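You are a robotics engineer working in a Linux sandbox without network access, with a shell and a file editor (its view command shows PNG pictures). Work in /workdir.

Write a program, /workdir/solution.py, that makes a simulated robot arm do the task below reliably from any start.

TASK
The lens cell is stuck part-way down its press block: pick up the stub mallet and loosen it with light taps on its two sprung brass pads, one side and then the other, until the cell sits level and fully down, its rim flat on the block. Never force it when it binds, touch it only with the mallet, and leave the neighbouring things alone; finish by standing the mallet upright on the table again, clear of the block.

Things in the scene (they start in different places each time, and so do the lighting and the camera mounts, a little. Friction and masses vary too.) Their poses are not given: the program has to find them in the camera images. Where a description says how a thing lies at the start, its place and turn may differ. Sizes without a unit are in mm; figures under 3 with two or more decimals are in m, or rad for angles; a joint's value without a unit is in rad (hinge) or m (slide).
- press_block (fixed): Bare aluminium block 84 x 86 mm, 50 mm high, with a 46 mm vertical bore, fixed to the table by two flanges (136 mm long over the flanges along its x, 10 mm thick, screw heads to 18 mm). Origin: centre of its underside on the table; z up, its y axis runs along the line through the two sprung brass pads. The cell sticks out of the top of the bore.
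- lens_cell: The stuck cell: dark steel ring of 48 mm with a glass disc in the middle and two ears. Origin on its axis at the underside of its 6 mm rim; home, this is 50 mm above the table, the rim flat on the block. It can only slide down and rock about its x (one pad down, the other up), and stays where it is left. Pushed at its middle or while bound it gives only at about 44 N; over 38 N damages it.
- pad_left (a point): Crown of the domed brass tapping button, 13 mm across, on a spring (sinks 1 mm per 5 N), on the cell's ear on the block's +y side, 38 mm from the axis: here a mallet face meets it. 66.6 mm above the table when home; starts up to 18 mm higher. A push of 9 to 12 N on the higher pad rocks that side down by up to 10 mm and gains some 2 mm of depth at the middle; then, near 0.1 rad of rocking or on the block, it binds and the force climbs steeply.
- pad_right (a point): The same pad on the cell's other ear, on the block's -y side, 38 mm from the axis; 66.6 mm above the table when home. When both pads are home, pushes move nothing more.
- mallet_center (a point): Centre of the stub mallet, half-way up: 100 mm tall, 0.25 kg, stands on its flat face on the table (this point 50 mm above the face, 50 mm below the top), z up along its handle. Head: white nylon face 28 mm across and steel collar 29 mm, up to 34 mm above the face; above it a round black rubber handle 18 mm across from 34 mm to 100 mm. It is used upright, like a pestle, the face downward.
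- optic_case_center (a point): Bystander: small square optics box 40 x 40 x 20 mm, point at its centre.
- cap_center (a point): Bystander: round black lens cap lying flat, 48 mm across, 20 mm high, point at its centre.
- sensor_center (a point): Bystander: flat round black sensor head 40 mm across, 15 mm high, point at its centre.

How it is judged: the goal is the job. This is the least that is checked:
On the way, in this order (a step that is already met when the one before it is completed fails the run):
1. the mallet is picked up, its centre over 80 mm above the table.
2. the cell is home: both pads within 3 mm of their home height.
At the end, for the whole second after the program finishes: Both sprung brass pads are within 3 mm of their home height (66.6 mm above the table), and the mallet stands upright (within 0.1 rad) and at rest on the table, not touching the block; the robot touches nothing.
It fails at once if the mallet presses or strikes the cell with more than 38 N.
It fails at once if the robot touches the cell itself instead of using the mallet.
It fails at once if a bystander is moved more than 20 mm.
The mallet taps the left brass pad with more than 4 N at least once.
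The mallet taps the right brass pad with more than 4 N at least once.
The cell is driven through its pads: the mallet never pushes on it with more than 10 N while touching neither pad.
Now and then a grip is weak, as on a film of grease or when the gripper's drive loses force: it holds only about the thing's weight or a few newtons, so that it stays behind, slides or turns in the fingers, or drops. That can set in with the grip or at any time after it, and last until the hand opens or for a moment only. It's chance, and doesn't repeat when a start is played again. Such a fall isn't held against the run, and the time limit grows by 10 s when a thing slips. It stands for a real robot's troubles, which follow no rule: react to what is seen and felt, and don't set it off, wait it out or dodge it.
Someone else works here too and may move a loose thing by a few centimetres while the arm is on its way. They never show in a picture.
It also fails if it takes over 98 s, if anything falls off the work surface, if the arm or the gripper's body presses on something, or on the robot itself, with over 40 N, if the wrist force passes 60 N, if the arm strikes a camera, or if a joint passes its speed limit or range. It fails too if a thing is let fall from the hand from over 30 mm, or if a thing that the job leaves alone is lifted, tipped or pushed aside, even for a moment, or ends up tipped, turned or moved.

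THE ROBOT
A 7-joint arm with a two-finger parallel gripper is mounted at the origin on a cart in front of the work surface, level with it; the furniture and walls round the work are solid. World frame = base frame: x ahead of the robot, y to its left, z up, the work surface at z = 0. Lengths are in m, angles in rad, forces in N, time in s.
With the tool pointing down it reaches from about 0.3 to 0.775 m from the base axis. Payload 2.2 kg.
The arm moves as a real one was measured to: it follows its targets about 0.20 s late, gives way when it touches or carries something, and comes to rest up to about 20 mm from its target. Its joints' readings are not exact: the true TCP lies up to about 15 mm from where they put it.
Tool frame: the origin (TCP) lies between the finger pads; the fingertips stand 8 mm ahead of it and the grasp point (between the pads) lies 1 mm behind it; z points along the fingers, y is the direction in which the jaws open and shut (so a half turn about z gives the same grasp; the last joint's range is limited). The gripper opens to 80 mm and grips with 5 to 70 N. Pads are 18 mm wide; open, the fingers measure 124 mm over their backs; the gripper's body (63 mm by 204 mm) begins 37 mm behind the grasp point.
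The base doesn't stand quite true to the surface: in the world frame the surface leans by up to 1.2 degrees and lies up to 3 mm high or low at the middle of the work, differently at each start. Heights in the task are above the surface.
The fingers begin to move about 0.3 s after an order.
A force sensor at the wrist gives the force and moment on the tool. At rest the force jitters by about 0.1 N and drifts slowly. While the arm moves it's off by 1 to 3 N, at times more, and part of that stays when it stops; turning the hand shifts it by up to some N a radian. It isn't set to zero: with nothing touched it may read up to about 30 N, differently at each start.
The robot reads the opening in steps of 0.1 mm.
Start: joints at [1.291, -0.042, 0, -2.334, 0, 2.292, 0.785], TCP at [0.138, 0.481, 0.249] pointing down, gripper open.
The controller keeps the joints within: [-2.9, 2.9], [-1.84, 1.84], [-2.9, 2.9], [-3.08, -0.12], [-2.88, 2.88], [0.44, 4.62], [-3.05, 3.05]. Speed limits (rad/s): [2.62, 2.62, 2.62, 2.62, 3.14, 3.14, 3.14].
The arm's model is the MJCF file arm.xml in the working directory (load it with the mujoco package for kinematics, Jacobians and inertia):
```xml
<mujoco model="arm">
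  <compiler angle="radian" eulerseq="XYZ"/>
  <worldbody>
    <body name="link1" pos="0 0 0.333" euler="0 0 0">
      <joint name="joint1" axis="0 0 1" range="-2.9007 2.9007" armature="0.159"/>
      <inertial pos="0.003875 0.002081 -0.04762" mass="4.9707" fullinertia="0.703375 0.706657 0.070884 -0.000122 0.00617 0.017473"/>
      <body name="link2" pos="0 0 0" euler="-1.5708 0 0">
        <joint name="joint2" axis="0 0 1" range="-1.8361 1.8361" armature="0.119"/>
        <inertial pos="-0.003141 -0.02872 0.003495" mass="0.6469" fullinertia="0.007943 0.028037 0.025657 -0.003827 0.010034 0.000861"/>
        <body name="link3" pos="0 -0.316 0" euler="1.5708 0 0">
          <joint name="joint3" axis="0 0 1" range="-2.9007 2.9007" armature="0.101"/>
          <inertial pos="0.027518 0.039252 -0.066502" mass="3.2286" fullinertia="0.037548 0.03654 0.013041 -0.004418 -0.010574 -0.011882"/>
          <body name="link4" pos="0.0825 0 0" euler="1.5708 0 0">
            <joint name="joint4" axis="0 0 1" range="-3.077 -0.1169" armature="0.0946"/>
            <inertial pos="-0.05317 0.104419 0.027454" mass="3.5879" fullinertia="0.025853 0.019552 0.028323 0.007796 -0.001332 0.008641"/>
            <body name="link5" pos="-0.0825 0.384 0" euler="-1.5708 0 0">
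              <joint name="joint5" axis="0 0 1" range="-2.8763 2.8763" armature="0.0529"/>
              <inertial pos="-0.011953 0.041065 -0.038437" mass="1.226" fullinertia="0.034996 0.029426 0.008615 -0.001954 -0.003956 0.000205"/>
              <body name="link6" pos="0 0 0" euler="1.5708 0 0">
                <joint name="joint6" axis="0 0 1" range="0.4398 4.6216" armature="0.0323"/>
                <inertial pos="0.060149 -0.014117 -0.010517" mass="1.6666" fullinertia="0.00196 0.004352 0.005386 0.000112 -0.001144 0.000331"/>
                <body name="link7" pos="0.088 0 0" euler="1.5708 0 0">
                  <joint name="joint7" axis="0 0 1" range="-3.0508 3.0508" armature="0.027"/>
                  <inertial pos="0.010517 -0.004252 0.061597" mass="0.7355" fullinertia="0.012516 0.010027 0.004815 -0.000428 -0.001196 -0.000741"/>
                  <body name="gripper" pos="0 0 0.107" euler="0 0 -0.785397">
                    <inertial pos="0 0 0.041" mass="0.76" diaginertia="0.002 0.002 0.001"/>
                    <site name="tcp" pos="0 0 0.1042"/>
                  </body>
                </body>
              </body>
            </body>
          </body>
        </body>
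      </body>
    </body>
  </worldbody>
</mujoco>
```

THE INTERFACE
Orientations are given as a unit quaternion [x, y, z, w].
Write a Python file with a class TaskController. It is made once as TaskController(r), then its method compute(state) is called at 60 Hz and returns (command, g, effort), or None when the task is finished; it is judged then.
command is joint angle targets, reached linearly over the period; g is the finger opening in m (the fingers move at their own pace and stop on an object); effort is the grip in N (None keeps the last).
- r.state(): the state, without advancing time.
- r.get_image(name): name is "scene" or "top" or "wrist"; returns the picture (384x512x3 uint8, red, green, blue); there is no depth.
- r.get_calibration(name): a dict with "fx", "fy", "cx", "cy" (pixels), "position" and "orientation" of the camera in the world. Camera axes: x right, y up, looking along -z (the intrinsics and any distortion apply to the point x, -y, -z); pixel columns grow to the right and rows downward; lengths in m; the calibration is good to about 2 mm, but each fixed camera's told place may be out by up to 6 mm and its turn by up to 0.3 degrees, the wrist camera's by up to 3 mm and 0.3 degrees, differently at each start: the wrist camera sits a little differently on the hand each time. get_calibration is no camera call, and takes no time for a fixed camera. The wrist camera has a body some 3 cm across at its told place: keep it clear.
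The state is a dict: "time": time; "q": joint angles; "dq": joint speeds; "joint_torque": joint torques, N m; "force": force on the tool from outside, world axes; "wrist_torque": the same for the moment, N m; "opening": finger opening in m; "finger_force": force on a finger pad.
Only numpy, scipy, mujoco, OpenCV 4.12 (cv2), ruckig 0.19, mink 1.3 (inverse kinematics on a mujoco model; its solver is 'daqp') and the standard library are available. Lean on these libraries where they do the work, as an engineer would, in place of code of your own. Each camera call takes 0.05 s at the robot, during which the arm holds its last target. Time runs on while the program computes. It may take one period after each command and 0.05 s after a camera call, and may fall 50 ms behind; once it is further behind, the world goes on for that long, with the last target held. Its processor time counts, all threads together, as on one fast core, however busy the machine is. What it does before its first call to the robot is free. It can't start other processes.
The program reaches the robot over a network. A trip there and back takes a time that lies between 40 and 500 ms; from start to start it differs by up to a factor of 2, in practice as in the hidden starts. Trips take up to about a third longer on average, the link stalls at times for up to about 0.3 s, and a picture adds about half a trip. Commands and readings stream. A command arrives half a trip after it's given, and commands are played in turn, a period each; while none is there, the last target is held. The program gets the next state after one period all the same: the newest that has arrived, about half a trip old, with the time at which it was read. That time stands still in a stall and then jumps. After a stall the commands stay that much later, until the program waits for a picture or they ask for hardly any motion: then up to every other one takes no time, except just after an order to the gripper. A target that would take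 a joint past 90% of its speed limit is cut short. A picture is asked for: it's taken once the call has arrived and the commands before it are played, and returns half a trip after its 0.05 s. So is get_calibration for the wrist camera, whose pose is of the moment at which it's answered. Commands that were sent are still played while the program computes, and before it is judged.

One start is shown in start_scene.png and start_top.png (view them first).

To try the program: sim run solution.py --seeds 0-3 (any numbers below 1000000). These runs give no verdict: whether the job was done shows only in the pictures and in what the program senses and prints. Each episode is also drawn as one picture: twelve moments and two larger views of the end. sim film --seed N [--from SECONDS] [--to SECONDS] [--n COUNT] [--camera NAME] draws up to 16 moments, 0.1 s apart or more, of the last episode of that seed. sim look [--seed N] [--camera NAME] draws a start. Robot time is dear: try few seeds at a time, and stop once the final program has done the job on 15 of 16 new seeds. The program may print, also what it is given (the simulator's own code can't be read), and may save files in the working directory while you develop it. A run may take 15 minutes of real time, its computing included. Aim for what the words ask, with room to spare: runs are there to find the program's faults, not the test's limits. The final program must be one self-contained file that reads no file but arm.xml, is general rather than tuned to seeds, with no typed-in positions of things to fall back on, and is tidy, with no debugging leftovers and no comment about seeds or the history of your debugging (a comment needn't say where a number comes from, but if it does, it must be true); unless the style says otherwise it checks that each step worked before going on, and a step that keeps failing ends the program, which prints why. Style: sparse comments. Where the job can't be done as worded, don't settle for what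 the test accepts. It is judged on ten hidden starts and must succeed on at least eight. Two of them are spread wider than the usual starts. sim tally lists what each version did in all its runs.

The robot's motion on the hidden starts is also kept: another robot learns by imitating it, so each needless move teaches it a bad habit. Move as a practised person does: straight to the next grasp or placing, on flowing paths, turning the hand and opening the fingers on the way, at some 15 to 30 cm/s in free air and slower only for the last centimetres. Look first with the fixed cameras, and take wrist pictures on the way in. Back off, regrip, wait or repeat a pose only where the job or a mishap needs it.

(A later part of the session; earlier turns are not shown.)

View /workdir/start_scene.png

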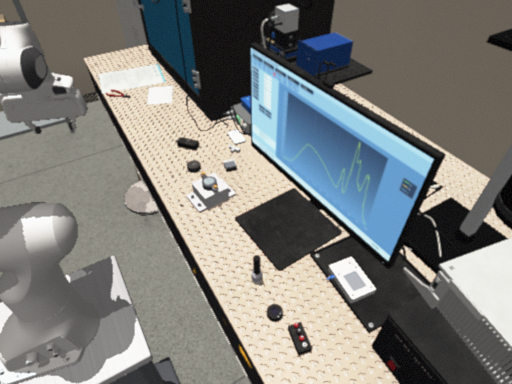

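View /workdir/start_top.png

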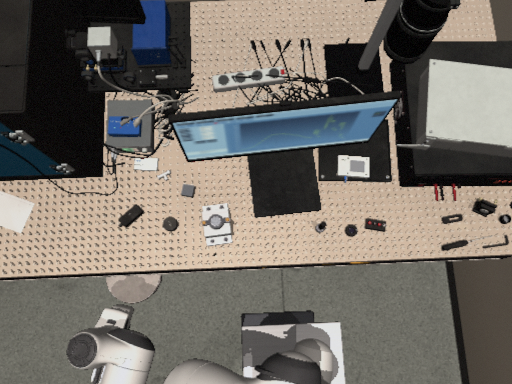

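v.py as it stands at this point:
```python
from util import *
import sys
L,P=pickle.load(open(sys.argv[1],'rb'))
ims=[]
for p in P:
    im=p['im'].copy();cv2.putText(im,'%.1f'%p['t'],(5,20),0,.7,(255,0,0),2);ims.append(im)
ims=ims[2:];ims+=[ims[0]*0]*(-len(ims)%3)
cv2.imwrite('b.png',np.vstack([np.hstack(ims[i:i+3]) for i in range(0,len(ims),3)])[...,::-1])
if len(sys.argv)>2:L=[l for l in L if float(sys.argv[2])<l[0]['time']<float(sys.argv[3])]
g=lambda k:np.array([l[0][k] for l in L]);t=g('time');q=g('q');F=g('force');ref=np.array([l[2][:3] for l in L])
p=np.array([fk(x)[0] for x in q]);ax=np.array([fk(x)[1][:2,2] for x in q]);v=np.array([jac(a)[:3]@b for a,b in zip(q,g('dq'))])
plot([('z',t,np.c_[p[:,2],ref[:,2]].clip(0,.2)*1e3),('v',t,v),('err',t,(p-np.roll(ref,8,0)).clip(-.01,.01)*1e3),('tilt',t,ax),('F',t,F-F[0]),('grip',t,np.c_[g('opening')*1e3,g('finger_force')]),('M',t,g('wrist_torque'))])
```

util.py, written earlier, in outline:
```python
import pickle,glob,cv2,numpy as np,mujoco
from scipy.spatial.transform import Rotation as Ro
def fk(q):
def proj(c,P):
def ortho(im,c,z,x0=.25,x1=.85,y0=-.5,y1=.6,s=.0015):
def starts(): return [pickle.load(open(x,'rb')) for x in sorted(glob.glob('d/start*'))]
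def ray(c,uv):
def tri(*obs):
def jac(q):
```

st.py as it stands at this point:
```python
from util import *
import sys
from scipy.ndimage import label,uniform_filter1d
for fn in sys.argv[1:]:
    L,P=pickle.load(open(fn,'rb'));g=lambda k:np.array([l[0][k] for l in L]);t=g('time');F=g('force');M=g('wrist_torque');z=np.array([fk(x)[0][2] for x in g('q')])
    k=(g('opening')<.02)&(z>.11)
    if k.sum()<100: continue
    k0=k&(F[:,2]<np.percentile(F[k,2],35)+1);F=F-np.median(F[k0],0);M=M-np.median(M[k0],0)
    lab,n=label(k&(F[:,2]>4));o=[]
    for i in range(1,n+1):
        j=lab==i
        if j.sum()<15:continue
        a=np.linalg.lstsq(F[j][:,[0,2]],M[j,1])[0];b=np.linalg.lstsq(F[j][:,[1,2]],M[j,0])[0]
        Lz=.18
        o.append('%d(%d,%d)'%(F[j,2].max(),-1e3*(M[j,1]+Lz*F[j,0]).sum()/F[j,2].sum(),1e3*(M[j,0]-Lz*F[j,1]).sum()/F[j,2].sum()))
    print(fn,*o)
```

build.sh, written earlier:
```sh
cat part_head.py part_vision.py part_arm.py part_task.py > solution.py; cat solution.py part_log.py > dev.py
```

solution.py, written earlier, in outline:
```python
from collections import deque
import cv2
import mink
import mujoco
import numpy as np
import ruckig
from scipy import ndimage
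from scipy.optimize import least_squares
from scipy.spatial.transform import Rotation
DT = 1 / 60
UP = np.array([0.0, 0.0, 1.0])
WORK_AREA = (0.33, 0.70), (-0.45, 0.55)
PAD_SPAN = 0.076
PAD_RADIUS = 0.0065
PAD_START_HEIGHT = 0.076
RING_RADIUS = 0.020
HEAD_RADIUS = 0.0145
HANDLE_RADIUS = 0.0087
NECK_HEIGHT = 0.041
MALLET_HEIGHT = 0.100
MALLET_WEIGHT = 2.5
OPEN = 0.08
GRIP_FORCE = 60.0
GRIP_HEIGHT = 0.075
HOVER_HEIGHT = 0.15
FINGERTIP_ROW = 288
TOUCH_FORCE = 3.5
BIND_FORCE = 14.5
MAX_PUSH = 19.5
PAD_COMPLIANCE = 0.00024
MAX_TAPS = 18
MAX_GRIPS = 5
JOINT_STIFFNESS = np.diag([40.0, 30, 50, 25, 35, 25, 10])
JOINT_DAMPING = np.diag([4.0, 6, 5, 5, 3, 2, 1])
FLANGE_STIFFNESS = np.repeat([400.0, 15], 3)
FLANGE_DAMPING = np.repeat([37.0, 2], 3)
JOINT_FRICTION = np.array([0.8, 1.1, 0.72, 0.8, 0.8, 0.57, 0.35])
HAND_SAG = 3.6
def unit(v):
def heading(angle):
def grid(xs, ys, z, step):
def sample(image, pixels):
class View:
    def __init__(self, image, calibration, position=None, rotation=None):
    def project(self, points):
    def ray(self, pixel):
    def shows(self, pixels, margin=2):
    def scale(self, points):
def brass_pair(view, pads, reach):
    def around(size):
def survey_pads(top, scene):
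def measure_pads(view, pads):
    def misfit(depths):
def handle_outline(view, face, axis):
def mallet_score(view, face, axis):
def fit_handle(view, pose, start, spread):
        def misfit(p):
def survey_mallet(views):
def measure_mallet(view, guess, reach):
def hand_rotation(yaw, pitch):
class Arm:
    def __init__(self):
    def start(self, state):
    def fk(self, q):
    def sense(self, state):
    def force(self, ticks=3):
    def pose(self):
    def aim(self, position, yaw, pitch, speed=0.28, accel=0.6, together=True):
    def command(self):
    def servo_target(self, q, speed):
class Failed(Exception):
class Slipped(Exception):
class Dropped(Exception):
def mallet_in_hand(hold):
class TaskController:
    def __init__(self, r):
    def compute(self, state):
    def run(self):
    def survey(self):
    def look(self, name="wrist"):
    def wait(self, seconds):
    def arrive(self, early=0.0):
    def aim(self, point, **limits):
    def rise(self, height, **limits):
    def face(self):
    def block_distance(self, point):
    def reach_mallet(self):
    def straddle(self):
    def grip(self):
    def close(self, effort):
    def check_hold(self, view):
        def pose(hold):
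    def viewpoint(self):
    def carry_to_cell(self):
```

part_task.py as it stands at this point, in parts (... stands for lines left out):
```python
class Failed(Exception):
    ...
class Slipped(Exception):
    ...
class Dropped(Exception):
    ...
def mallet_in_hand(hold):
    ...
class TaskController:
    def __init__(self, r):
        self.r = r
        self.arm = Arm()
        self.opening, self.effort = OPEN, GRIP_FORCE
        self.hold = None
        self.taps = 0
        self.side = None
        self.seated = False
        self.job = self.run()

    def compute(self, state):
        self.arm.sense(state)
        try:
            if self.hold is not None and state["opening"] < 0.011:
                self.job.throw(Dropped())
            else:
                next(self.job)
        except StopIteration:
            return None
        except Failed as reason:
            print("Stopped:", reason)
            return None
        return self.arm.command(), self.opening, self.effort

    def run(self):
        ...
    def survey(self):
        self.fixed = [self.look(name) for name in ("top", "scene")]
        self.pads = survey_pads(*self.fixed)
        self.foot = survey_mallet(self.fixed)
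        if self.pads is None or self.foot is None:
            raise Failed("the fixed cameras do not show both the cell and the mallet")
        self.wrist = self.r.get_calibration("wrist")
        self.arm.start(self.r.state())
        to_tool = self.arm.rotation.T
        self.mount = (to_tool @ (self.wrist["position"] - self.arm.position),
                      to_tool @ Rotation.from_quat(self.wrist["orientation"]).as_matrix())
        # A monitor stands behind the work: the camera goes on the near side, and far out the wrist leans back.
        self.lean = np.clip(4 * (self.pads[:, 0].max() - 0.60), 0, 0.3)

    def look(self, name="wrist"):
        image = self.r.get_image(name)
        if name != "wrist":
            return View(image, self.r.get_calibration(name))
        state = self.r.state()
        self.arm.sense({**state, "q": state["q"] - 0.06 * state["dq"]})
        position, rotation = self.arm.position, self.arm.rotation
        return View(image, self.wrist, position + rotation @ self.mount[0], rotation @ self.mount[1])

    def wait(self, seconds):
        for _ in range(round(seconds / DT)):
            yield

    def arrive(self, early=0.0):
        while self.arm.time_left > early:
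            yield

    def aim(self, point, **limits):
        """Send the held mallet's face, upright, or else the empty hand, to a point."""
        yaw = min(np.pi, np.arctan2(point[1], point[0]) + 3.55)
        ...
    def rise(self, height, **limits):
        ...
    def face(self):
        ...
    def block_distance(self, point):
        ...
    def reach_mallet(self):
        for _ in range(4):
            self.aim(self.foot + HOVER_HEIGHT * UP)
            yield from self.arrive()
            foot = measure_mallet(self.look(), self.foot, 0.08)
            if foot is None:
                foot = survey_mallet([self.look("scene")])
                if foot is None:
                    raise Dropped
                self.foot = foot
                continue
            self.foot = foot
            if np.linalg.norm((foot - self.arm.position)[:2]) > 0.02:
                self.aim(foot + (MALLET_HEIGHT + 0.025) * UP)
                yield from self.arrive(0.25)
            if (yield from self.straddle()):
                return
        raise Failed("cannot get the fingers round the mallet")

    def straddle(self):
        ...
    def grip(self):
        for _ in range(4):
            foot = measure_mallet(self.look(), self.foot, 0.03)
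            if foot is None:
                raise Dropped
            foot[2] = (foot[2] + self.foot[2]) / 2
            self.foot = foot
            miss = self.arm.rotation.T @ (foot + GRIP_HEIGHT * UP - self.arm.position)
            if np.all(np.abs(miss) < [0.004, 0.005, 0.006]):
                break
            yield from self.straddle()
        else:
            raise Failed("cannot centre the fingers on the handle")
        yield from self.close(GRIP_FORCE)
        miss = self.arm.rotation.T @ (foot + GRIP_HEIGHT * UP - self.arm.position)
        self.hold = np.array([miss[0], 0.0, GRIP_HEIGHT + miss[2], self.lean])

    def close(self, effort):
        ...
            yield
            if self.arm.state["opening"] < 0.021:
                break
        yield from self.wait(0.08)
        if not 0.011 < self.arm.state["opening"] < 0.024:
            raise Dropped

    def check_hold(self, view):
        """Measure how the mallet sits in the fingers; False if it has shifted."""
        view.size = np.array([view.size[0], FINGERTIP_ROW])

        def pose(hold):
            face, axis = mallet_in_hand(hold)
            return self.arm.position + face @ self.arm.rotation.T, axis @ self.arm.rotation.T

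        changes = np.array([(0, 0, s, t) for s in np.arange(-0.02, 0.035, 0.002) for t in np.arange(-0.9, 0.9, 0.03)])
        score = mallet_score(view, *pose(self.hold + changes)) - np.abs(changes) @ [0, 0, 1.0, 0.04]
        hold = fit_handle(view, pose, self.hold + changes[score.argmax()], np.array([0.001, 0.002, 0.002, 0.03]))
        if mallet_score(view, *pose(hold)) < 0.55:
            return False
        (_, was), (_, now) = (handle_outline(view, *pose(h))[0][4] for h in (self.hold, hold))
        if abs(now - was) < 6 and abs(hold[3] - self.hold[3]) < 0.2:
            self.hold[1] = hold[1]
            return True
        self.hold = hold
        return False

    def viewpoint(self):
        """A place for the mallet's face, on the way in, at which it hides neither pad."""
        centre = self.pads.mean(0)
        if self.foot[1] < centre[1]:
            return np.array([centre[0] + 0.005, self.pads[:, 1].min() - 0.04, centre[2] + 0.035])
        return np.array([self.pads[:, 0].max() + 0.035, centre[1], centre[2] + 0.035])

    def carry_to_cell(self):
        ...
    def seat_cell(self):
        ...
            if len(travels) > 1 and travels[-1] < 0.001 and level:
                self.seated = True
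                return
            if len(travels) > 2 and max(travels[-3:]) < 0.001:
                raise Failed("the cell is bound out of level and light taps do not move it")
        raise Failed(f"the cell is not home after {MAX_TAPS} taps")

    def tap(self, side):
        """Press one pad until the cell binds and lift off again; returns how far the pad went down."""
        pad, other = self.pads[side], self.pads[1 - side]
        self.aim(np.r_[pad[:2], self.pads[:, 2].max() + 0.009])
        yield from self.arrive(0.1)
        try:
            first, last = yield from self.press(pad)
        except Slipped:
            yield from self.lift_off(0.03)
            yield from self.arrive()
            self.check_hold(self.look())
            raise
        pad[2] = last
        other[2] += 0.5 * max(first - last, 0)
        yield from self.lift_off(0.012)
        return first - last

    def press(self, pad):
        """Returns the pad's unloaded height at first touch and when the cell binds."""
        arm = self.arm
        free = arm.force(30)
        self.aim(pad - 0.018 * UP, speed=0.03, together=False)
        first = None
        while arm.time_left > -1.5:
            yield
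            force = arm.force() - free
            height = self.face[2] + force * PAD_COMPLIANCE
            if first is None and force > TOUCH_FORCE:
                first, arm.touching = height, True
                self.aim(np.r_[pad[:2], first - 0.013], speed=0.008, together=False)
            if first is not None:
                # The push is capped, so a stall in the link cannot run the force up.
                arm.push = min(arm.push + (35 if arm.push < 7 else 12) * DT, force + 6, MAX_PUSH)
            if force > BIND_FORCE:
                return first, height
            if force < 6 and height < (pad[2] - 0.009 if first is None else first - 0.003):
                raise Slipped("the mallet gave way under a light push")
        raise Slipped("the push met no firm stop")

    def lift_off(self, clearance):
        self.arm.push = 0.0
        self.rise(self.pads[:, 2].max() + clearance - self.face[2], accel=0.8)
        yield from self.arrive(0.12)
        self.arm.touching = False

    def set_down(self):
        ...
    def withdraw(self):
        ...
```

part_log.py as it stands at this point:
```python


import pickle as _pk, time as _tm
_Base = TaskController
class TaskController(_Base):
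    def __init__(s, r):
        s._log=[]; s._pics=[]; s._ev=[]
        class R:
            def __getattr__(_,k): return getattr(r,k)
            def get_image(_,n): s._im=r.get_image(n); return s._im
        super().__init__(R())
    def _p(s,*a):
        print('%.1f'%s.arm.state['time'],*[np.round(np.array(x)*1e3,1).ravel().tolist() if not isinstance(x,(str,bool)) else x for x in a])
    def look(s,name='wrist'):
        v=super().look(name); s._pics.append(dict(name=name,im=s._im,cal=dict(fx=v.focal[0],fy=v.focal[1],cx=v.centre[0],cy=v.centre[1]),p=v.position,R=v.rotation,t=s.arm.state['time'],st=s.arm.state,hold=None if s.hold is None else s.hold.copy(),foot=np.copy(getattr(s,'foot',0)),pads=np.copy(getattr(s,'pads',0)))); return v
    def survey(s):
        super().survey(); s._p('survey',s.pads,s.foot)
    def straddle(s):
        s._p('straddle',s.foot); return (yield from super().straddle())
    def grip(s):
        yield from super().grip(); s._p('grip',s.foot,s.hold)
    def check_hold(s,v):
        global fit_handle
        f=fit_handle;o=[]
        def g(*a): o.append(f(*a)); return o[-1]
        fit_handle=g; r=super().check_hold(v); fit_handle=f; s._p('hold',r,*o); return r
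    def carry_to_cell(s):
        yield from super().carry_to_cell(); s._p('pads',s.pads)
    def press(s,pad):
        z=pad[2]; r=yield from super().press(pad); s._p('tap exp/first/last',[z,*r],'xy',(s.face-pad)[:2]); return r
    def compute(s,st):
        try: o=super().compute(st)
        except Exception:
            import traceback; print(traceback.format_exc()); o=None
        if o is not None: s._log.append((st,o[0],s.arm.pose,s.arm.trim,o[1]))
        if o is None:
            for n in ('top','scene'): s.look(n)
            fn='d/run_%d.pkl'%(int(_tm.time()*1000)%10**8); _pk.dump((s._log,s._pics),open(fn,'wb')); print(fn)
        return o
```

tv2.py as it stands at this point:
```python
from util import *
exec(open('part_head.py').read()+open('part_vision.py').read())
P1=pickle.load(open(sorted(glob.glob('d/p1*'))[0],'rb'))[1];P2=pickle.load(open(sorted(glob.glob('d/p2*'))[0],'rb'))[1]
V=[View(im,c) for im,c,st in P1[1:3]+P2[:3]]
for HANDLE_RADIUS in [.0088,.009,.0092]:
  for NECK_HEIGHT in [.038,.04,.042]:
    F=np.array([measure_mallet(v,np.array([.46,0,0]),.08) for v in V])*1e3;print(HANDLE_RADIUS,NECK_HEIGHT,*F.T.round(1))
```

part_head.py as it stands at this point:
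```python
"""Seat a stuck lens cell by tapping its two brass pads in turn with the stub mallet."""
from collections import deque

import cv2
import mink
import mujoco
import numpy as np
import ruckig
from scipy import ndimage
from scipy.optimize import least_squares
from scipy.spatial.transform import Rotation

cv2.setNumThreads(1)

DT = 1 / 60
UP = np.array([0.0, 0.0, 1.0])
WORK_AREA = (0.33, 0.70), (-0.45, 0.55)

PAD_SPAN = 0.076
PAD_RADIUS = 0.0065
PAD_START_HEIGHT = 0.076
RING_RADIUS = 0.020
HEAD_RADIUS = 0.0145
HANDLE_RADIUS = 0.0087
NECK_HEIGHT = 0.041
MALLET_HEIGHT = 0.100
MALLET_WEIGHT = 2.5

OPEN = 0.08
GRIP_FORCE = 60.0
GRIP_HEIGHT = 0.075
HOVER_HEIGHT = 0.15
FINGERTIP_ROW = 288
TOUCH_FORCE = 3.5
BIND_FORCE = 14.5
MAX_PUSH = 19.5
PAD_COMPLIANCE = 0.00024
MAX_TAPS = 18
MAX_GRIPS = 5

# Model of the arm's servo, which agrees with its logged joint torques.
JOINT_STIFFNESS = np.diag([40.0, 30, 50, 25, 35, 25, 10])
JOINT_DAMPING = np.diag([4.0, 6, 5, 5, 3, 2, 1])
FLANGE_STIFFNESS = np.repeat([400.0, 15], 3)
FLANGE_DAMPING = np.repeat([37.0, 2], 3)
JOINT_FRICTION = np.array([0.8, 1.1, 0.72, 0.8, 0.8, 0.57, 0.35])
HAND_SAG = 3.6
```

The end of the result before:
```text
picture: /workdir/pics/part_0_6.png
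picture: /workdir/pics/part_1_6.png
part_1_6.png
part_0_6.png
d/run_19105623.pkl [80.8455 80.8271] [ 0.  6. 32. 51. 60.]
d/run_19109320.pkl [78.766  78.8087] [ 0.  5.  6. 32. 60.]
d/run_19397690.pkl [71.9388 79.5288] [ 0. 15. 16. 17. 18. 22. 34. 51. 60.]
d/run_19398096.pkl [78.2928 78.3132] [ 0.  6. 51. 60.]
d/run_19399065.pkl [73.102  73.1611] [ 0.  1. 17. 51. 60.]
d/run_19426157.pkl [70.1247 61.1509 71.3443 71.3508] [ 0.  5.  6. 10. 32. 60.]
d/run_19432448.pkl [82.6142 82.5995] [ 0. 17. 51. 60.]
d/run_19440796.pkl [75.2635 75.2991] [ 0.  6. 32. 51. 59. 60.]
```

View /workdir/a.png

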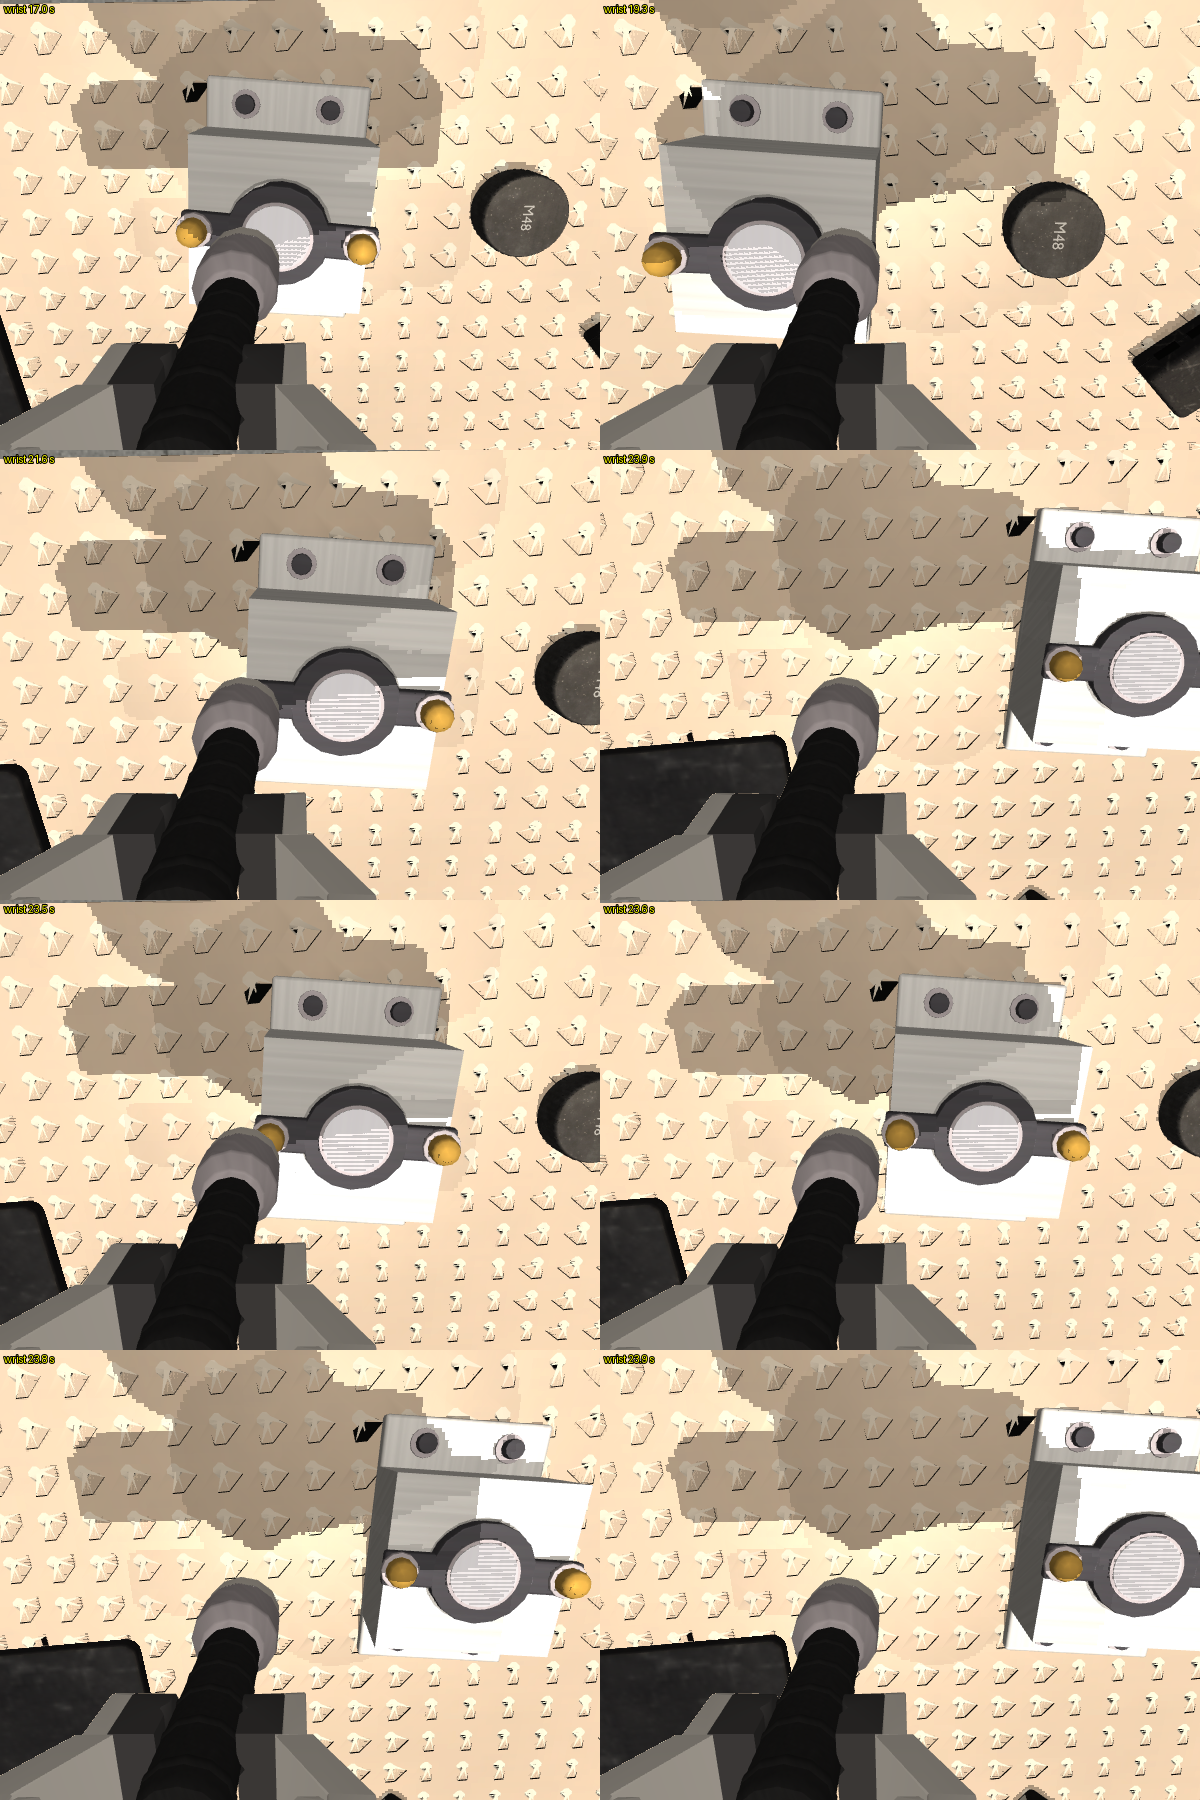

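```bash
cd /workdir; python v.py d/run_19397690.pkl 3 12; sim tally
```

View /workdir/a.png

```text
version 1, probe0.py: 2 runs, on seeds 0-1; peak wrist force 0 N, highest fall 0 mm, largest shift of a thing to be left alone 0 mm
version 2, probe0.py: 16 runs, on seeds 2-17; peak wrist force 0 N, highest fall 0 mm, largest shift of a thing to be left alone 0 mm
version 3, probe1.py: 1 runs, on seeds 2; peak wrist force 1 N, highest fall 0 mm, largest shift of a thing to be left alone 0 mm
version 4, probe2.py: 1 runs, on seeds 2; peak wrist force 18 N, highest fall 0 mm, largest shift of a thing to be left alone 0 mm
version 5, dev.py: 2 runs, on seeds 0-1; peak wrist force 25 N, highest fall 0 mm, largest shift of a thing to be left alone 0 mm
version 6, dev.py: 6 runs, on seeds 2-7; peak wrist force 17 N, highest fall 0 mm, largest shift of a thing to be left alone 0 mm
The program as it stands hasn't run.
```

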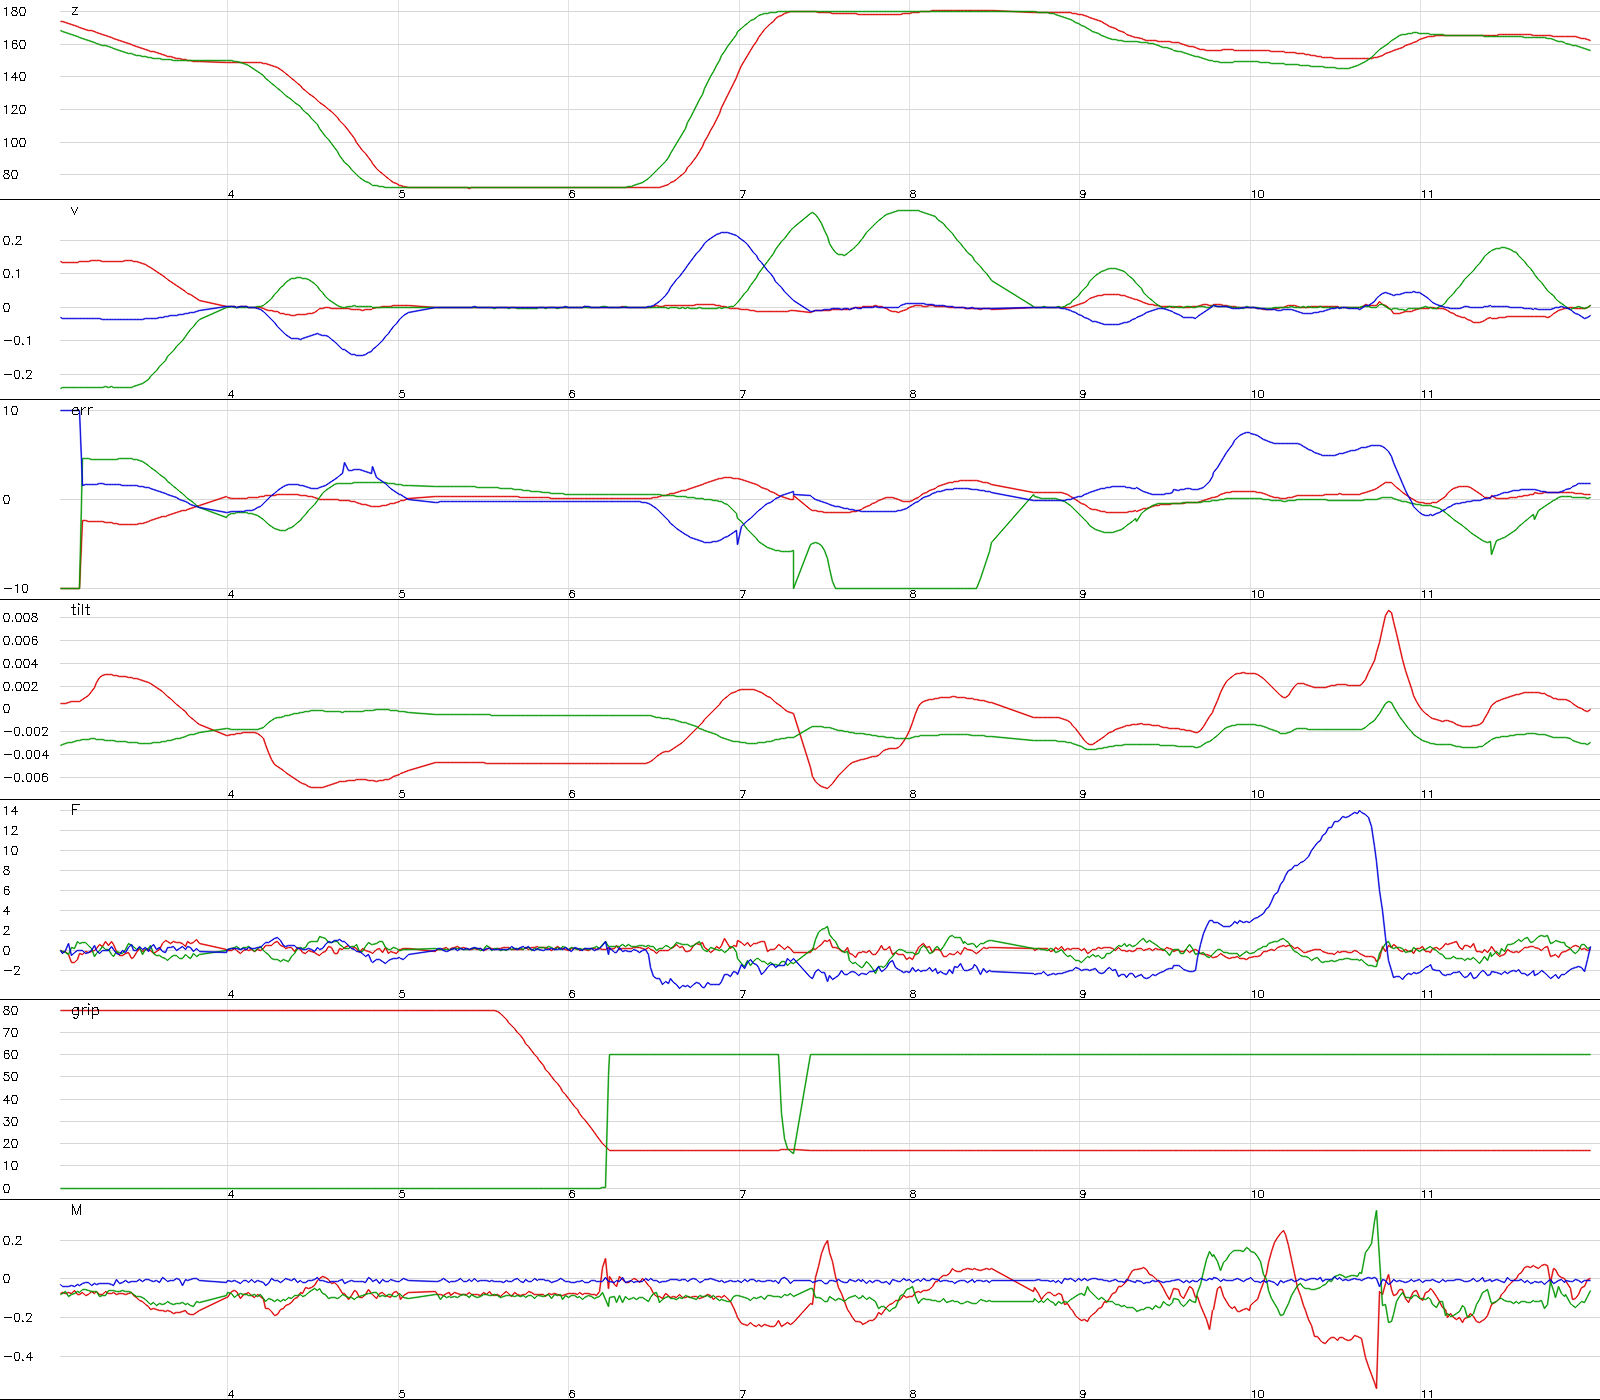

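```bash
cd /workdir; cat > th.py <<'E'
from util import *
import solution as S,sys
from solution import *
def V(p): return View(p['im'],p['cal'],p['p'],p['R'])
cases=[]
for fn in sorted(glob.glob('d/run*'))[:8]:
    L,P=pickle.load(open(fn,'rb'))
    for i,p in enumerate(P):
        if p['hold'] is None: g=p
        elif p['name']=='wrist':
            q=p['st']['q'];cases.append((fn,V(p),*fk(q),p['hold'],V(g),*fk(g['st']['q'])))
for row in (275,):
  for fn,v,pos,R,h,vg,pg,Rg in cases:
    o=[]
    for v,pos,R in ((vg,pg,Rg),(v,pos,R)):
        v.size=np.array([512,row]);f,a=mallet_in_hand(h)
        pose=lambda d:(pos+R@(f+d),R@a)
        d=np.zeros(3)
        for k in range(2): d=fit_handle(v,pose,d,np.full(3,.01))
        o.append(d*1e3)
    print(fn,o[0].round(1),o[1].round(1),(o[1]-o[0]).round(1))
ims=[cv2.resize(np.exp(c[1].light[195:295,150:250]*.5)*18,None,fx=3.2,fy=3.2) for c in cases]
cv2.imwrite('a.png',np.vstack([np.hstack(ims[:5]),np.hstack(ims[5:10])]))
E
python th.py
```

View /workdir/a.png

```text
d/run_19105623.pkl [-0.6  1.   2.3] [ 0.4 -0.4  0.3] [ 1.  -1.4 -1.9]
d/run_19109320.pkl [-1.5  1.5  2.2] [-1.2  1.9  1.5] [ 0.4  0.4 -0.7]
d/run_19397690.pkl [-2.1  1.2  2.1] [-1.3  1.2  7. ] [0.8 0.  4.9]
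d/run_19398096.pkl [1.7 1.3 0.8] [-0.6  0.9  1.2] [-2.3 -0.4  0.3]
d/run_19399065.pkl [-0.8  1.9 -0.1] [-1.3  1.4  1.8] [-0.5 -0.5  1.9]
d/run_19426157.pkl [-0.6  2.2  0.5] [-0.9  1.6  2.1] [-0.3 -0.6  1.6]
d/run_19426157.pkl [-0.3  0.7  0. ] [-7.2 -1.7  2. ] [-6.8 -2.4  2. ]
d/run_19426157.pkl [-1.3  0.   2.5] [-0.7  0.8  2.6] [0.6 0.8 0.1]
d/run_19432448.pkl [ 0.4  1.5 -0.5] [ 0.7  1.7 -0.8] [ 0.2  0.3 -0.3]
d/run_19440796.pkl [-1.   3.  -0.5] [-1.3  1.1  0.6] [-0.3 -2.   1.1]
[ WARN:0@0.963] global loadsave.cpp:1063 imwrite_ Unsupported depth image for selected encoder is fallbacked to CV_8U.
```

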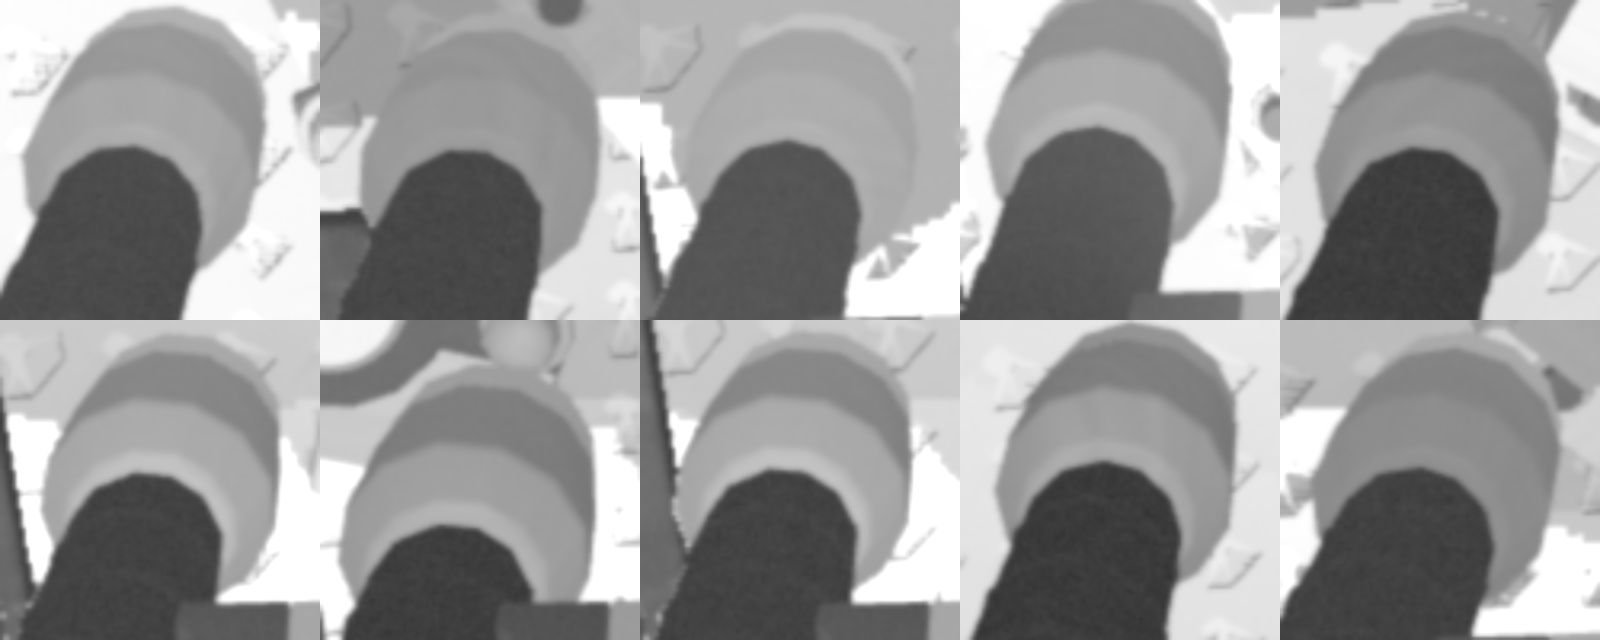

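```bash
cd /workdir; python - <<'E'
s=open('part_task.py').read()
def between(s,a,b,new):
    i=s.index(a);j=s.index(b,i) if b else len(s);return s[:i]+new+s[j:]
s=between(s,"    def look(","    def wait",'''    def look(self, name="wrist"):
        if name != "wrist":
            return View(self.r.get_image(name), self.r.get_calibration(name))
        before = self.r.state()
        image = self.r.get_image(name)
        after = self.r.state()
        q = after["q"]
        if after["time"] - PICTURE_AGE > before["time"]:
            motion = CubicHermiteSpline(*([before[key], after[key]] for key in ("time", "q", "dq")))
            q = motion(after["time"] - PICTURE_AGE)
        self.arm.sense({**after, "q": q})
        position, rotation = self.arm.position, self.arm.rotation
        return View(image, self.wrist, position + rotation @ self.mount[0], rotation @ self.mount[1])

''')
s=between(s,"    def check_hold","    def viewpoint",'''    def check_hold(self, view):
        """Measure how the mallet sits in the fingers; False if it is not fit to tap with."""
        view = copy(view)
        view.size = np.array([view.size[0], FINGERTIP_ROW])
        self.grip_faltered = False

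        def pose(hold):
            face, axis = mallet_in_hand(hold)
            return self.arm.position + face @ self.arm.rotation.T, axis @ self.arm.rotation.T

        holds = np.array([(*self.hold[:2], length, tilt) for length in np.arange(0.063, 0.106, 0.002)
                          for tilt in self.hold[3] + 0.06 * np.arange(-15, 16)])
        score = mallet_score(view, *pose(holds)) - np.abs(holds - self.hold) @ [0, 0, 1.0, 0.2]
        hold = fit_handle(view, pose, holds[score.argmax()], np.array([0.0002, 0.002, 0.005, 0.005]))
        if mallet_score(view, *pose(hold)) < 0.55:
            return False
        slide = hold[2] - self.hold[2]
        if abs(slide) < 0.003:
            hold[2] = self.hold[2]
        self.hold = hold
        return slide > -0.005 and hold[2] < GRIP_HEIGHT + 0.012 and abs(hold[3] - self.lean) < 0.1

''')
s=between(s,"    def tap(","    def press",'''    def tap(self, side):
        """Press one pad until the cell binds and lift off again; returns how far the pad went down."""
        pad, other = self.pads[side], self.pads[1 - side]
        self.aim(np.r_[pad[:2], self.pads[:, 2].max() + PAD_CLEARANCE], together=False)
        yield from self.arrive(0.3)
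        self.aim(pad + 0.006 * UP, together=False)
        yield from self.arrive(0.1)
        try:
            first, last = yield from self.press(pad)
        except Slipped:
            yield from self.lift_off(2 * PAD_CLEARANCE)
            yield from self.arrive()
            self.check_hold(self.look())
            raise
        doubtful = self.grip_faltered or first > pad[2] + 0.006 or first - last > 0.012
        pad[2] = last
        other[2] += np.clip((first - last) / 2, 0, 0.005)
        yield from self.lift_off((1 + doubtful) * PAD_CLEARANCE)
        if doubtful:
            yield from self.arrive()
            length = self.hold[2]
            if not self.check_hold(self.look()):
                raise Slipped("the mallet shifted during a tap")
            pad[2] -= self.hold[2] - length
        return first - last

''')
s=s.replace("first - 0.013], speed=0.008","first - 0.016], speed=0.01").replace("(35 if arm.push < 7 else 12) * DT, force + 6","(35 if arm.push < 8 else 13) * DT, force + 8")
s=s.replace("        yield from self.arrive(0.12)\n","        yield from self.arrive(0.17)\n")
s=s.replace("        self.hold = None\n        self.taps","        self.hold = None\n        self.grip_faltered = False\n        self.taps")
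s=s.replace('''        try:
            if self.hold is not None and''','''        self.grip_faltered |= self.hold is not None and state["finger_force"] < 0.7 * self.effort
        try:
            if self.hold is not None and''')
s=s.replace("        self.wrist = self.r.get_cal","        self.stand = self.foot\n        self.wrist = self.r.get_cal")
s=s.replace('''                foot = survey_mallet([self.look("scene")])
                if foot is None:
                    raise Dropped
                self.foot = foot
                continue
''','''                raise Dropped
''')
s+='''
    def recover(self):
        arm = self.arm
        self.hold, self.opening = None, 0.05
        arm.load, arm.push, arm.touching = 0.0, 0.0, False
        self.rise(max(0.22 - arm.position[2], 0), together=False)
        yield from self.arrive(-0.3)
        self.opening = OPEN
        foot = measure_mallet(self.look(), self.foot, 0.08)
        if foot is None:
            raise Failed("lost")
        self.foot = foot
        yield from self.reach_mallet()
'''
open('part_task.py','w').write(s)
s=open('part_head.py').read()
s=s.replace("BIND_FORCE = 14.5\nMAX_PUSH = 19.5\n","BIND_FORCE = 14.5\nMAX_PUSH = 21.0\nPAD_CLEARANCE = 0.015\n").replace("FINGERTIP_ROW = 288","FINGERTIP_ROW = 282\nPICTURE_AGE = 0.12")
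s=s.replace("from collections import deque\n","from collections import deque\nfrom copy import copy\n").replace("from scipy.optimize","from scipy.interpolate import CubicHermiteSpline\nfrom scipy.optimize")
open('part_head.py','w').write(s)
s=open('part_log.py').read()
s=s.replace("s._p('hold',r,*o)","s._p('hold',bool(r),*o)").replace("s._p('tap exp/first/last',[z,*r],'xy',(s.face-pad)[:2]); return r","s._p('tap',[z,*r],(s.face-pad)[:2]); return r")
open('part_log.py','w').write(s)
E
cat >> st.py <<'E'
    c=(g('finger_force')>1).astype(int);print('    grip z',(z[np.where(np.diff(c))[0]]*1e3).round(1),'weak drive ticks',(k&(g('finger_force')<50)&(g('opening')>.01)).sum())
E
cat > go.sh <<'E'
sh build.sh; sim run ${2:-dev.py} --seeds $1 | grep -v drawn | sed 's/(forces smoothed.*limit)//' | tee last.txt; python st.py $(grep -o 'd/run.*pkl' last.txt)
E
sh go.sh 8-15
```

```text
seed 8: ran (38.4 s, 0.27 s of it while the program computed)
  peaks : {'wrist_N': 17.41, 'joint_speed': 0.51}; upsets: ['mallet was moved 16 mm at 3.1 s']
  printed:
    0.6 survey [480.6, 237.9, 73.4, 486.9, 162.3, 78.0] [447.0, -54.0, 0.0]
    4.1 straddle [462.0, -42.7, 4.1]
    6.1 grip [462.0, -41.9, 4.0] [0.2, 0.0, 74.4, 0.0]
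    7.9 hold True [0.1, -0.2, 74.4, -0.8]
    7.9 pads [484.9, 233.6, 79.1, 492.6, 158.2, 83.7]
    10.1 tap [83.7, 83.0, 75.9] [1.0, -1.1]
    12.9 tap [82.7, 83.6, 73.9] [-0.2, -1.0]
    15.6 tap [80.7, 80.9, 71.4] [-0.5, -1.6]
    18.5 tap [78.6, 78.9, 70.0] [-0.2, -0.4]
    21.2 tap [75.8, 75.9, 69.7] [0.9, -1.3]
    23.9 tap [73.1, 73.6, 70.1] [0.9, 0.5]
    26.6 tap [71.5, 71.9, 70.0] [1.7, -1.1]
    29.3 tap [71.1, 71.2, 70.2] [0.6, 0.3]
    32.1 tap [70.5, 70.0, 69.9] [3.1, -0.8]
    The cell is home after 9 taps and the mallet stands on the table.
    d/run_19823135.pkl
seed 9: ran (31.22 s, 0.23 s of it while the program computed)
  peaks : {'wrist_N': 14.06, 'joint_speed': 0.53}; upsets: ['mallet was moved 22 mm at 2.5 s']
  printed:
    0.6 survey [506.2, 290.9, 79.4, 524.6, 218.3, 76.2] [460.5, 60.0, 0.0]
    3.2 straddle [447.7, 47.3, 5.9]
    5.4 grip [446.2, 48.9, 5.7] [1.2, 0.0, 74.4, 0.0]
    7.1 hold True [1.2, 1.4, 78.7, -59.5]
    7.1 pads [510.1, 283.7, 83.3, 531.1, 210.7, 80.1]
    9.3 tap [80.1, 76.8, 72.9] [0.9, 0.1]
    12.2 tap [85.2, 80.6, 71.1] [-0.2, 0.8]
    15.0 tap [77.7, 78.1, 68.7] [0.8, -1.3]
    17.7 tap [75.8, 76.0, 66.6] [0.5, 0.1]
    20.3 tap [73.4, 73.8, 66.3] [0.3, -1.8]
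    22.8 tap [70.3, 70.9, 66.0] [0.7, 0.1]
    25.3 tap [68.7, 66.8, 66.4] [0.6, -1.7]
    The cell is home after 7 taps and the mallet stands on the table.
    d/run_19822599.pkl
seed 10: ran (37.12 s, 0.26 s of it while the program computed)
  peaks : {'wrist_N': 14.74, 'joint_speed': 0.47}
  printed:
    0.5 survey [511.6, 207.0, 83.7, 466.9, 146.0, 81.6] [498.0, -192.0, 0.0]
    4.1 straddle [502.4, -203.2, 4.1]
    6.2 grip [503.1, -202.4, 2.8] [-0.4, 0.0, 75.7, 0.0]
    8.6 hold True [-0.5, -0.6, 75.7, -0.6]
    8.6 pads [518.4, 196.6, 82.9, 474.6, 134.5, 80.9]
    10.5 tap [80.9, 81.4, 77.9] [0.5, -0.3]
    13.2 tap [84.6, 86.0, 75.9] [1.0, -0.1]
    15.8 tap [82.9, 83.2, 73.8] [-1.1, -2.0]
    18.4 tap [80.6, 81.4, 71.6] [0.1, -0.0]
    20.9 tap [78.7, 78.5, 71.3] [-0.6, -1.8]
    23.4 tap [75.2, 76.3, 71.6] [1.0, 0.7]
    25.8 tap [73.6, 73.6, 71.2] [-0.1, -1.8]
    28.2 tap [72.8, 73.3, 71.7] [1.0, 0.5]
    30.6 tap [72.0, 72.1, 71.3] [1.0, -1.3]
    The cell is home after 9 taps and the mallet stands on the table.
    d/run_19816764.pkl
seed 11: ran (35.67 s, 0.23 s of it while the program computed)
  peaks : {'wrist_N': 14.68, 'joint_speed': 0.55}
  printed:
    0.7 survey [523.4, 248.8, 65.4, 471.3, 193.3, 69.4] [417.0, 30.0, 0.0]
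    3.7 straddle [435.9, 34.7, -3.5]
    5.8 grip [433.9, 36.3, -2.1] [2.5, 0.0, 73.6, 0.0]
    7.5 hold True [2.5, 1.2, 73.6, -60.0]
    7.5 pads [537.9, 245.4, 75.3, 487.1, 189.1, 79.4]
    9.7 tap [79.4, 76.6, 69.5] [-0.2, -0.6]
    12.4 tap [78.9, 77.8, 68.1] [0.3, -0.5]
    15.1 tap [74.3, 74.5, 65.1] [-0.5, -2.0]
    17.7 tap [72.7, 73.4, 64.5] [1.2, 0.2]
    20.2 tap [69.5, 69.8, 63.9] [0.4, -1.6]
    22.7 tap [67.5, 68.2, 64.3] [0.9, -0.0]
    25.1 tap [65.8, 65.9, 63.8] [0.8, -1.6]
    27.6 tap [65.3, 65.9, 64.6] [1.0, 0.5]
    30.0 tap [64.5, 64.6, 64.0] [1.2, -1.2]
    The cell is home after 9 taps and the mallet stands on the table.
    d/run_19818742.pkl
seed 12: ran (36.37 s, 0.24 s of it while the program computed)
  peaks : {'wrist_N': 15.89, 'joint_speed': 0.82}
  printed:
    0.7 survey [505.6, 276.8, 63.8, 452.3, 222.3, 61.8] [373.5, -187.5, 0.0]
    4.0 straddle [377.2, -192.6, 5.3]
    6.2 grip [376.8, -190.7, 5.8] [0.2, 0.0, 74.1, 0.0]
    8.9 hold True [0.2, 0.9, 74.1, -1.9]
    8.9 pads [507.7, 267.6, 80.1, 455.6, 212.3, 78.1]
    10.9 tap [78.1, 79.2, 74.7] [0.0, -0.7]
    13.6 tap [82.3, 83.0, 73.3] [1.2, -0.0]
    16.3 tap [79.5, 79.7, 70.1] [-0.0, -1.8]
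    18.9 tap [78.1, 78.4, 70.1] [0.2, -0.0]
    21.5 tap [74.2, 74.5, 69.3] [0.7, -1.6]
    24.0 tap [72.7, 73.2, 70.0] [1.3, -0.0]
    26.5 tap [70.9, 71.0, 69.6] [1.5, -0.7]
    29.0 tap [70.7, 71.3, 70.3] [0.6, 0.5]
    The cell is home after 8 taps and the mallet stands on the table.
    d/run_19854394.pkl
seed 13: ran (56.02 s, 0.3 s of it while the program computed)
  peaks : {'wrist_N': 16.27, 'joint_speed': 0.54}; upsets: ['mallet was moved 32 mm at 2.0 s']
  printed:
    0.6 survey [526.4, 293.6, 74.6, 472.5, 239.5, 74.0] [459.0, 103.5, 0.0]
    3.4 straddle [447.0, 77.0, 7.5]
    5.4 grip [445.6, 78.2, 6.6] [1.0, 0.0, 75.4, 0.0]
    7.2 hold False [1.2, 1.0, 86.1, -111.8]
    Taking a new grip: the mallet shifted on the way
    10.1 straddle [447.9, 77.0, -3.5]
    10.9 straddle [441.7, 79.1, 0.9]
    12.2 grip [439.0, 80.8, 3.7] [3.8, 0.0, 72.4, 0.0]
    14.0 hold False [4.0, 1.6, 81.1, -139.6]
    Taking a new grip: the mallet shifted on the way
    16.6 straddle [441.5, 79.9, -1.9]
    17.5 straddle [435.0, 82.1, 1.5]
    18.9 grip [434.4, 82.6, 3.1] [1.0, 0.0, 73.6, 0.0]
    The mallet is not in the fingers; looking for it.
    22.0 straddle [433.7, 82.5, 6.3]
    24.4 grip [433.6, 84.8, 5.9] [0.7, 0.0, 75.0, 0.0]
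    26.2 hold True [0.7, 1.6, 79.8, -58.7]
    26.2 pads [529.3, 286.6, 85.9, 476.5, 232.0, 85.3]
    28.4 tap [85.3, 78.7, 75.1] [0.6, 0.2]
    31.2 tap [87.7, 82.9, 73.3] [1.3, -0.2]
    33.8 tap [79.9, 80.2, 70.9] [0.7, -1.7]
    36.5 tap [78.0, 78.7, 68.8] [0.6, -0.4]
    39.0 tap [75.8, 75.7, 68.5] [0.7, -1.5]
    41.7 tap [72.5, 73.1, 68.3] [1.8, 0.6]
    44.3 tap [70.9, 70.8, 68.0] [1.8, -1.2]
    46.9 tap [69.7, 70.3, 68.5] [2.1, -0.1]
    49.5 tap [68.9, 69.2, 68.3] [1.5, -1.3]
    The cell is home after 9 taps and the mallet stands on the table.
    d/run_19883290.pkl
seed 14: ran (38.58 s, 0.27 s of it while the program computed)
  peaks : {'wrist_N': 14.62, 'joint_speed': 0.5}
  printed:
    0.6 survey [437.0, 237.4, 72.4, 505.1, 202.7, 70.0] [442.5, -162.0, 0.0]
    4.0 straddle [448.7, -172.0, 4.8]
    6.2 grip [447.9, -169.8, 5.6] [1.1, 0.0, 73.5, 0.0]
    8.6 hold True [1.1, 1.1, 76.7, -59.4]
    8.6 pads [446.4, 225.4, 82.9, 514.6, 191.9, 80.5]
    11.0 tap [82.9, 77.3, 71.0] [1.0, -0.5]
    13.9 tap [83.6, 79.6, 70.1] [1.4, -1.2]
    16.7 tap [75.7, 76.2, 66.8] [0.8, -0.9]
    19.4 tap [74.8, 75.2, 66.7] [0.5, -0.9]
    21.9 tap [71.1, 71.3, 65.4] [0.5, -0.6]
    24.4 tap [69.7, 70.1, 66.6] [1.3, -0.3]
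    26.9 tap [67.2, 67.6, 65.6] [0.8, -0.7]
    29.3 tap [67.6, 67.9, 66.7] [1.5, -0.3]
    31.8 tap [66.2, 66.3, 65.5] [1.4, -0.4]
    The cell is home after 9 taps and the mallet stands on the table.
    d/run_19859209.pkl
seed 15: ran (37.53 s, 0.28 s of it while the program computed)
  peaks : {'wrist_N': 16.25, 'joint_speed': 0.48}
  printed:
    0.5 survey [466.6, 267.8, 70.0, 409.0, 218.3, 66.5] [475.5, -174.0, 0.0]
    3.9 straddle [481.2, -181.1, -1.4]
    6.1 grip [480.1, -178.9, -0.6] [1.4, 0.0, 73.5, 0.0]
    8.6 hold True [1.3, -0.0, 73.5, -2.2]
    8.6 pads [471.5, 257.3, 83.4, 414.6, 207.0, 79.9]
    10.8 tap [83.4, 84.3, 77.5] [-0.2, -0.6]
    13.4 tap [83.3, 83.2, 73.9] [-1.0, -1.6]
    15.9 tap [82.2, 83.1, 73.2] [-0.6, -0.5]
    18.5 tap [78.9, 78.8, 70.6] [-1.0, -1.7]
    20.9 tap [77.3, 78.1, 71.9] [0.6, -0.3]
    23.3 tap [73.7, 73.6, 70.3] [-0.2, -1.6]
    25.7 tap [73.6, 74.2, 71.9] [0.8, 0.7]
    28.2 tap [71.4, 71.5, 70.4] [1.4, -0.8]
    30.7 tap [72.5, 72.8, 72.0] [1.0, 0.6]
    The cell is home after 9 taps and the mallet stands on the table.
    d/run_19862956.pkl
8 run
d/run_19823135.pkl 16(-2,-3) 16(-5,8) 16(-6,1) 17(-4,7) 18(-8,1) 18(-9,3) 19(-11,2) 19(-6,3) 19(-9,0)
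    grip z [78.4 78.4] weak drive ticks 0
d/run_19822599.pkl 16(-17,2) 15(-16,15) 17(-12,1) 15(-16,18) 16(-14,-5) 16(-12,7) 17(-19,-3)
    grip z [80.2 80.6] weak drive ticks 0
d/run_19816764.pkl 16(-8,1) 16(-8,5) 15(-8,-4) 17(-6,9) 16(-8,0) 17(-6,9) 17(-9,-2) 16(-10,11) 16(-9,2)
    grip z [78.5 78.5] weak drive ticks 0
d/run_19818742.pkl 17(-23,0) 15(-18,4) 16(-21,-3) 16(-19,9) 17(-23,1) 17(-22,2) 17(-21,-1) 16(-23,8) 17(-22,0)
    grip z [71.5 71.7] weak drive ticks 0
d/run_19854394.pkl 17(-13,0) 17(-5,7) 16(-8,0) 17(-7,2) 18(-8,-5) 18(-10,3) 19(-10,-2) 18(-11,0)
    grip z [79.9 79.9] weak drive ticks 0
d/run_19883290.pkl 16(-17,6) 15(-9,7) 15(-12,2) 17(-9,5) 15(-12,4) 18(-15,4) 19(-17,-2) 19(-18,4) 18(-15,2)
    grip z [ 81.9  82.5  76.2  78.7  76.7 112.5  80.9  81.3] weak drive ticks 8
d/run_19859209.pkl 16(-16,8) 16(-10,-5) 18(-15,8) 16(-13,2) 17(-20,6) 17(-16,0) 17(-20,6) 16(-19,5) 17(-20,9)
    grip z [79.  79.5] weak drive ticks 0
d/run_19862956.pkl 16(-7,0) 15(-9,0) 15(-4,5) 16(-10,-2) 16(-5,4) 17(-11,-3) 16(-11,2) 19(-13,-2) 18(-10,0)
    grip z [72.9 72.9] weak drive ticks 0
```

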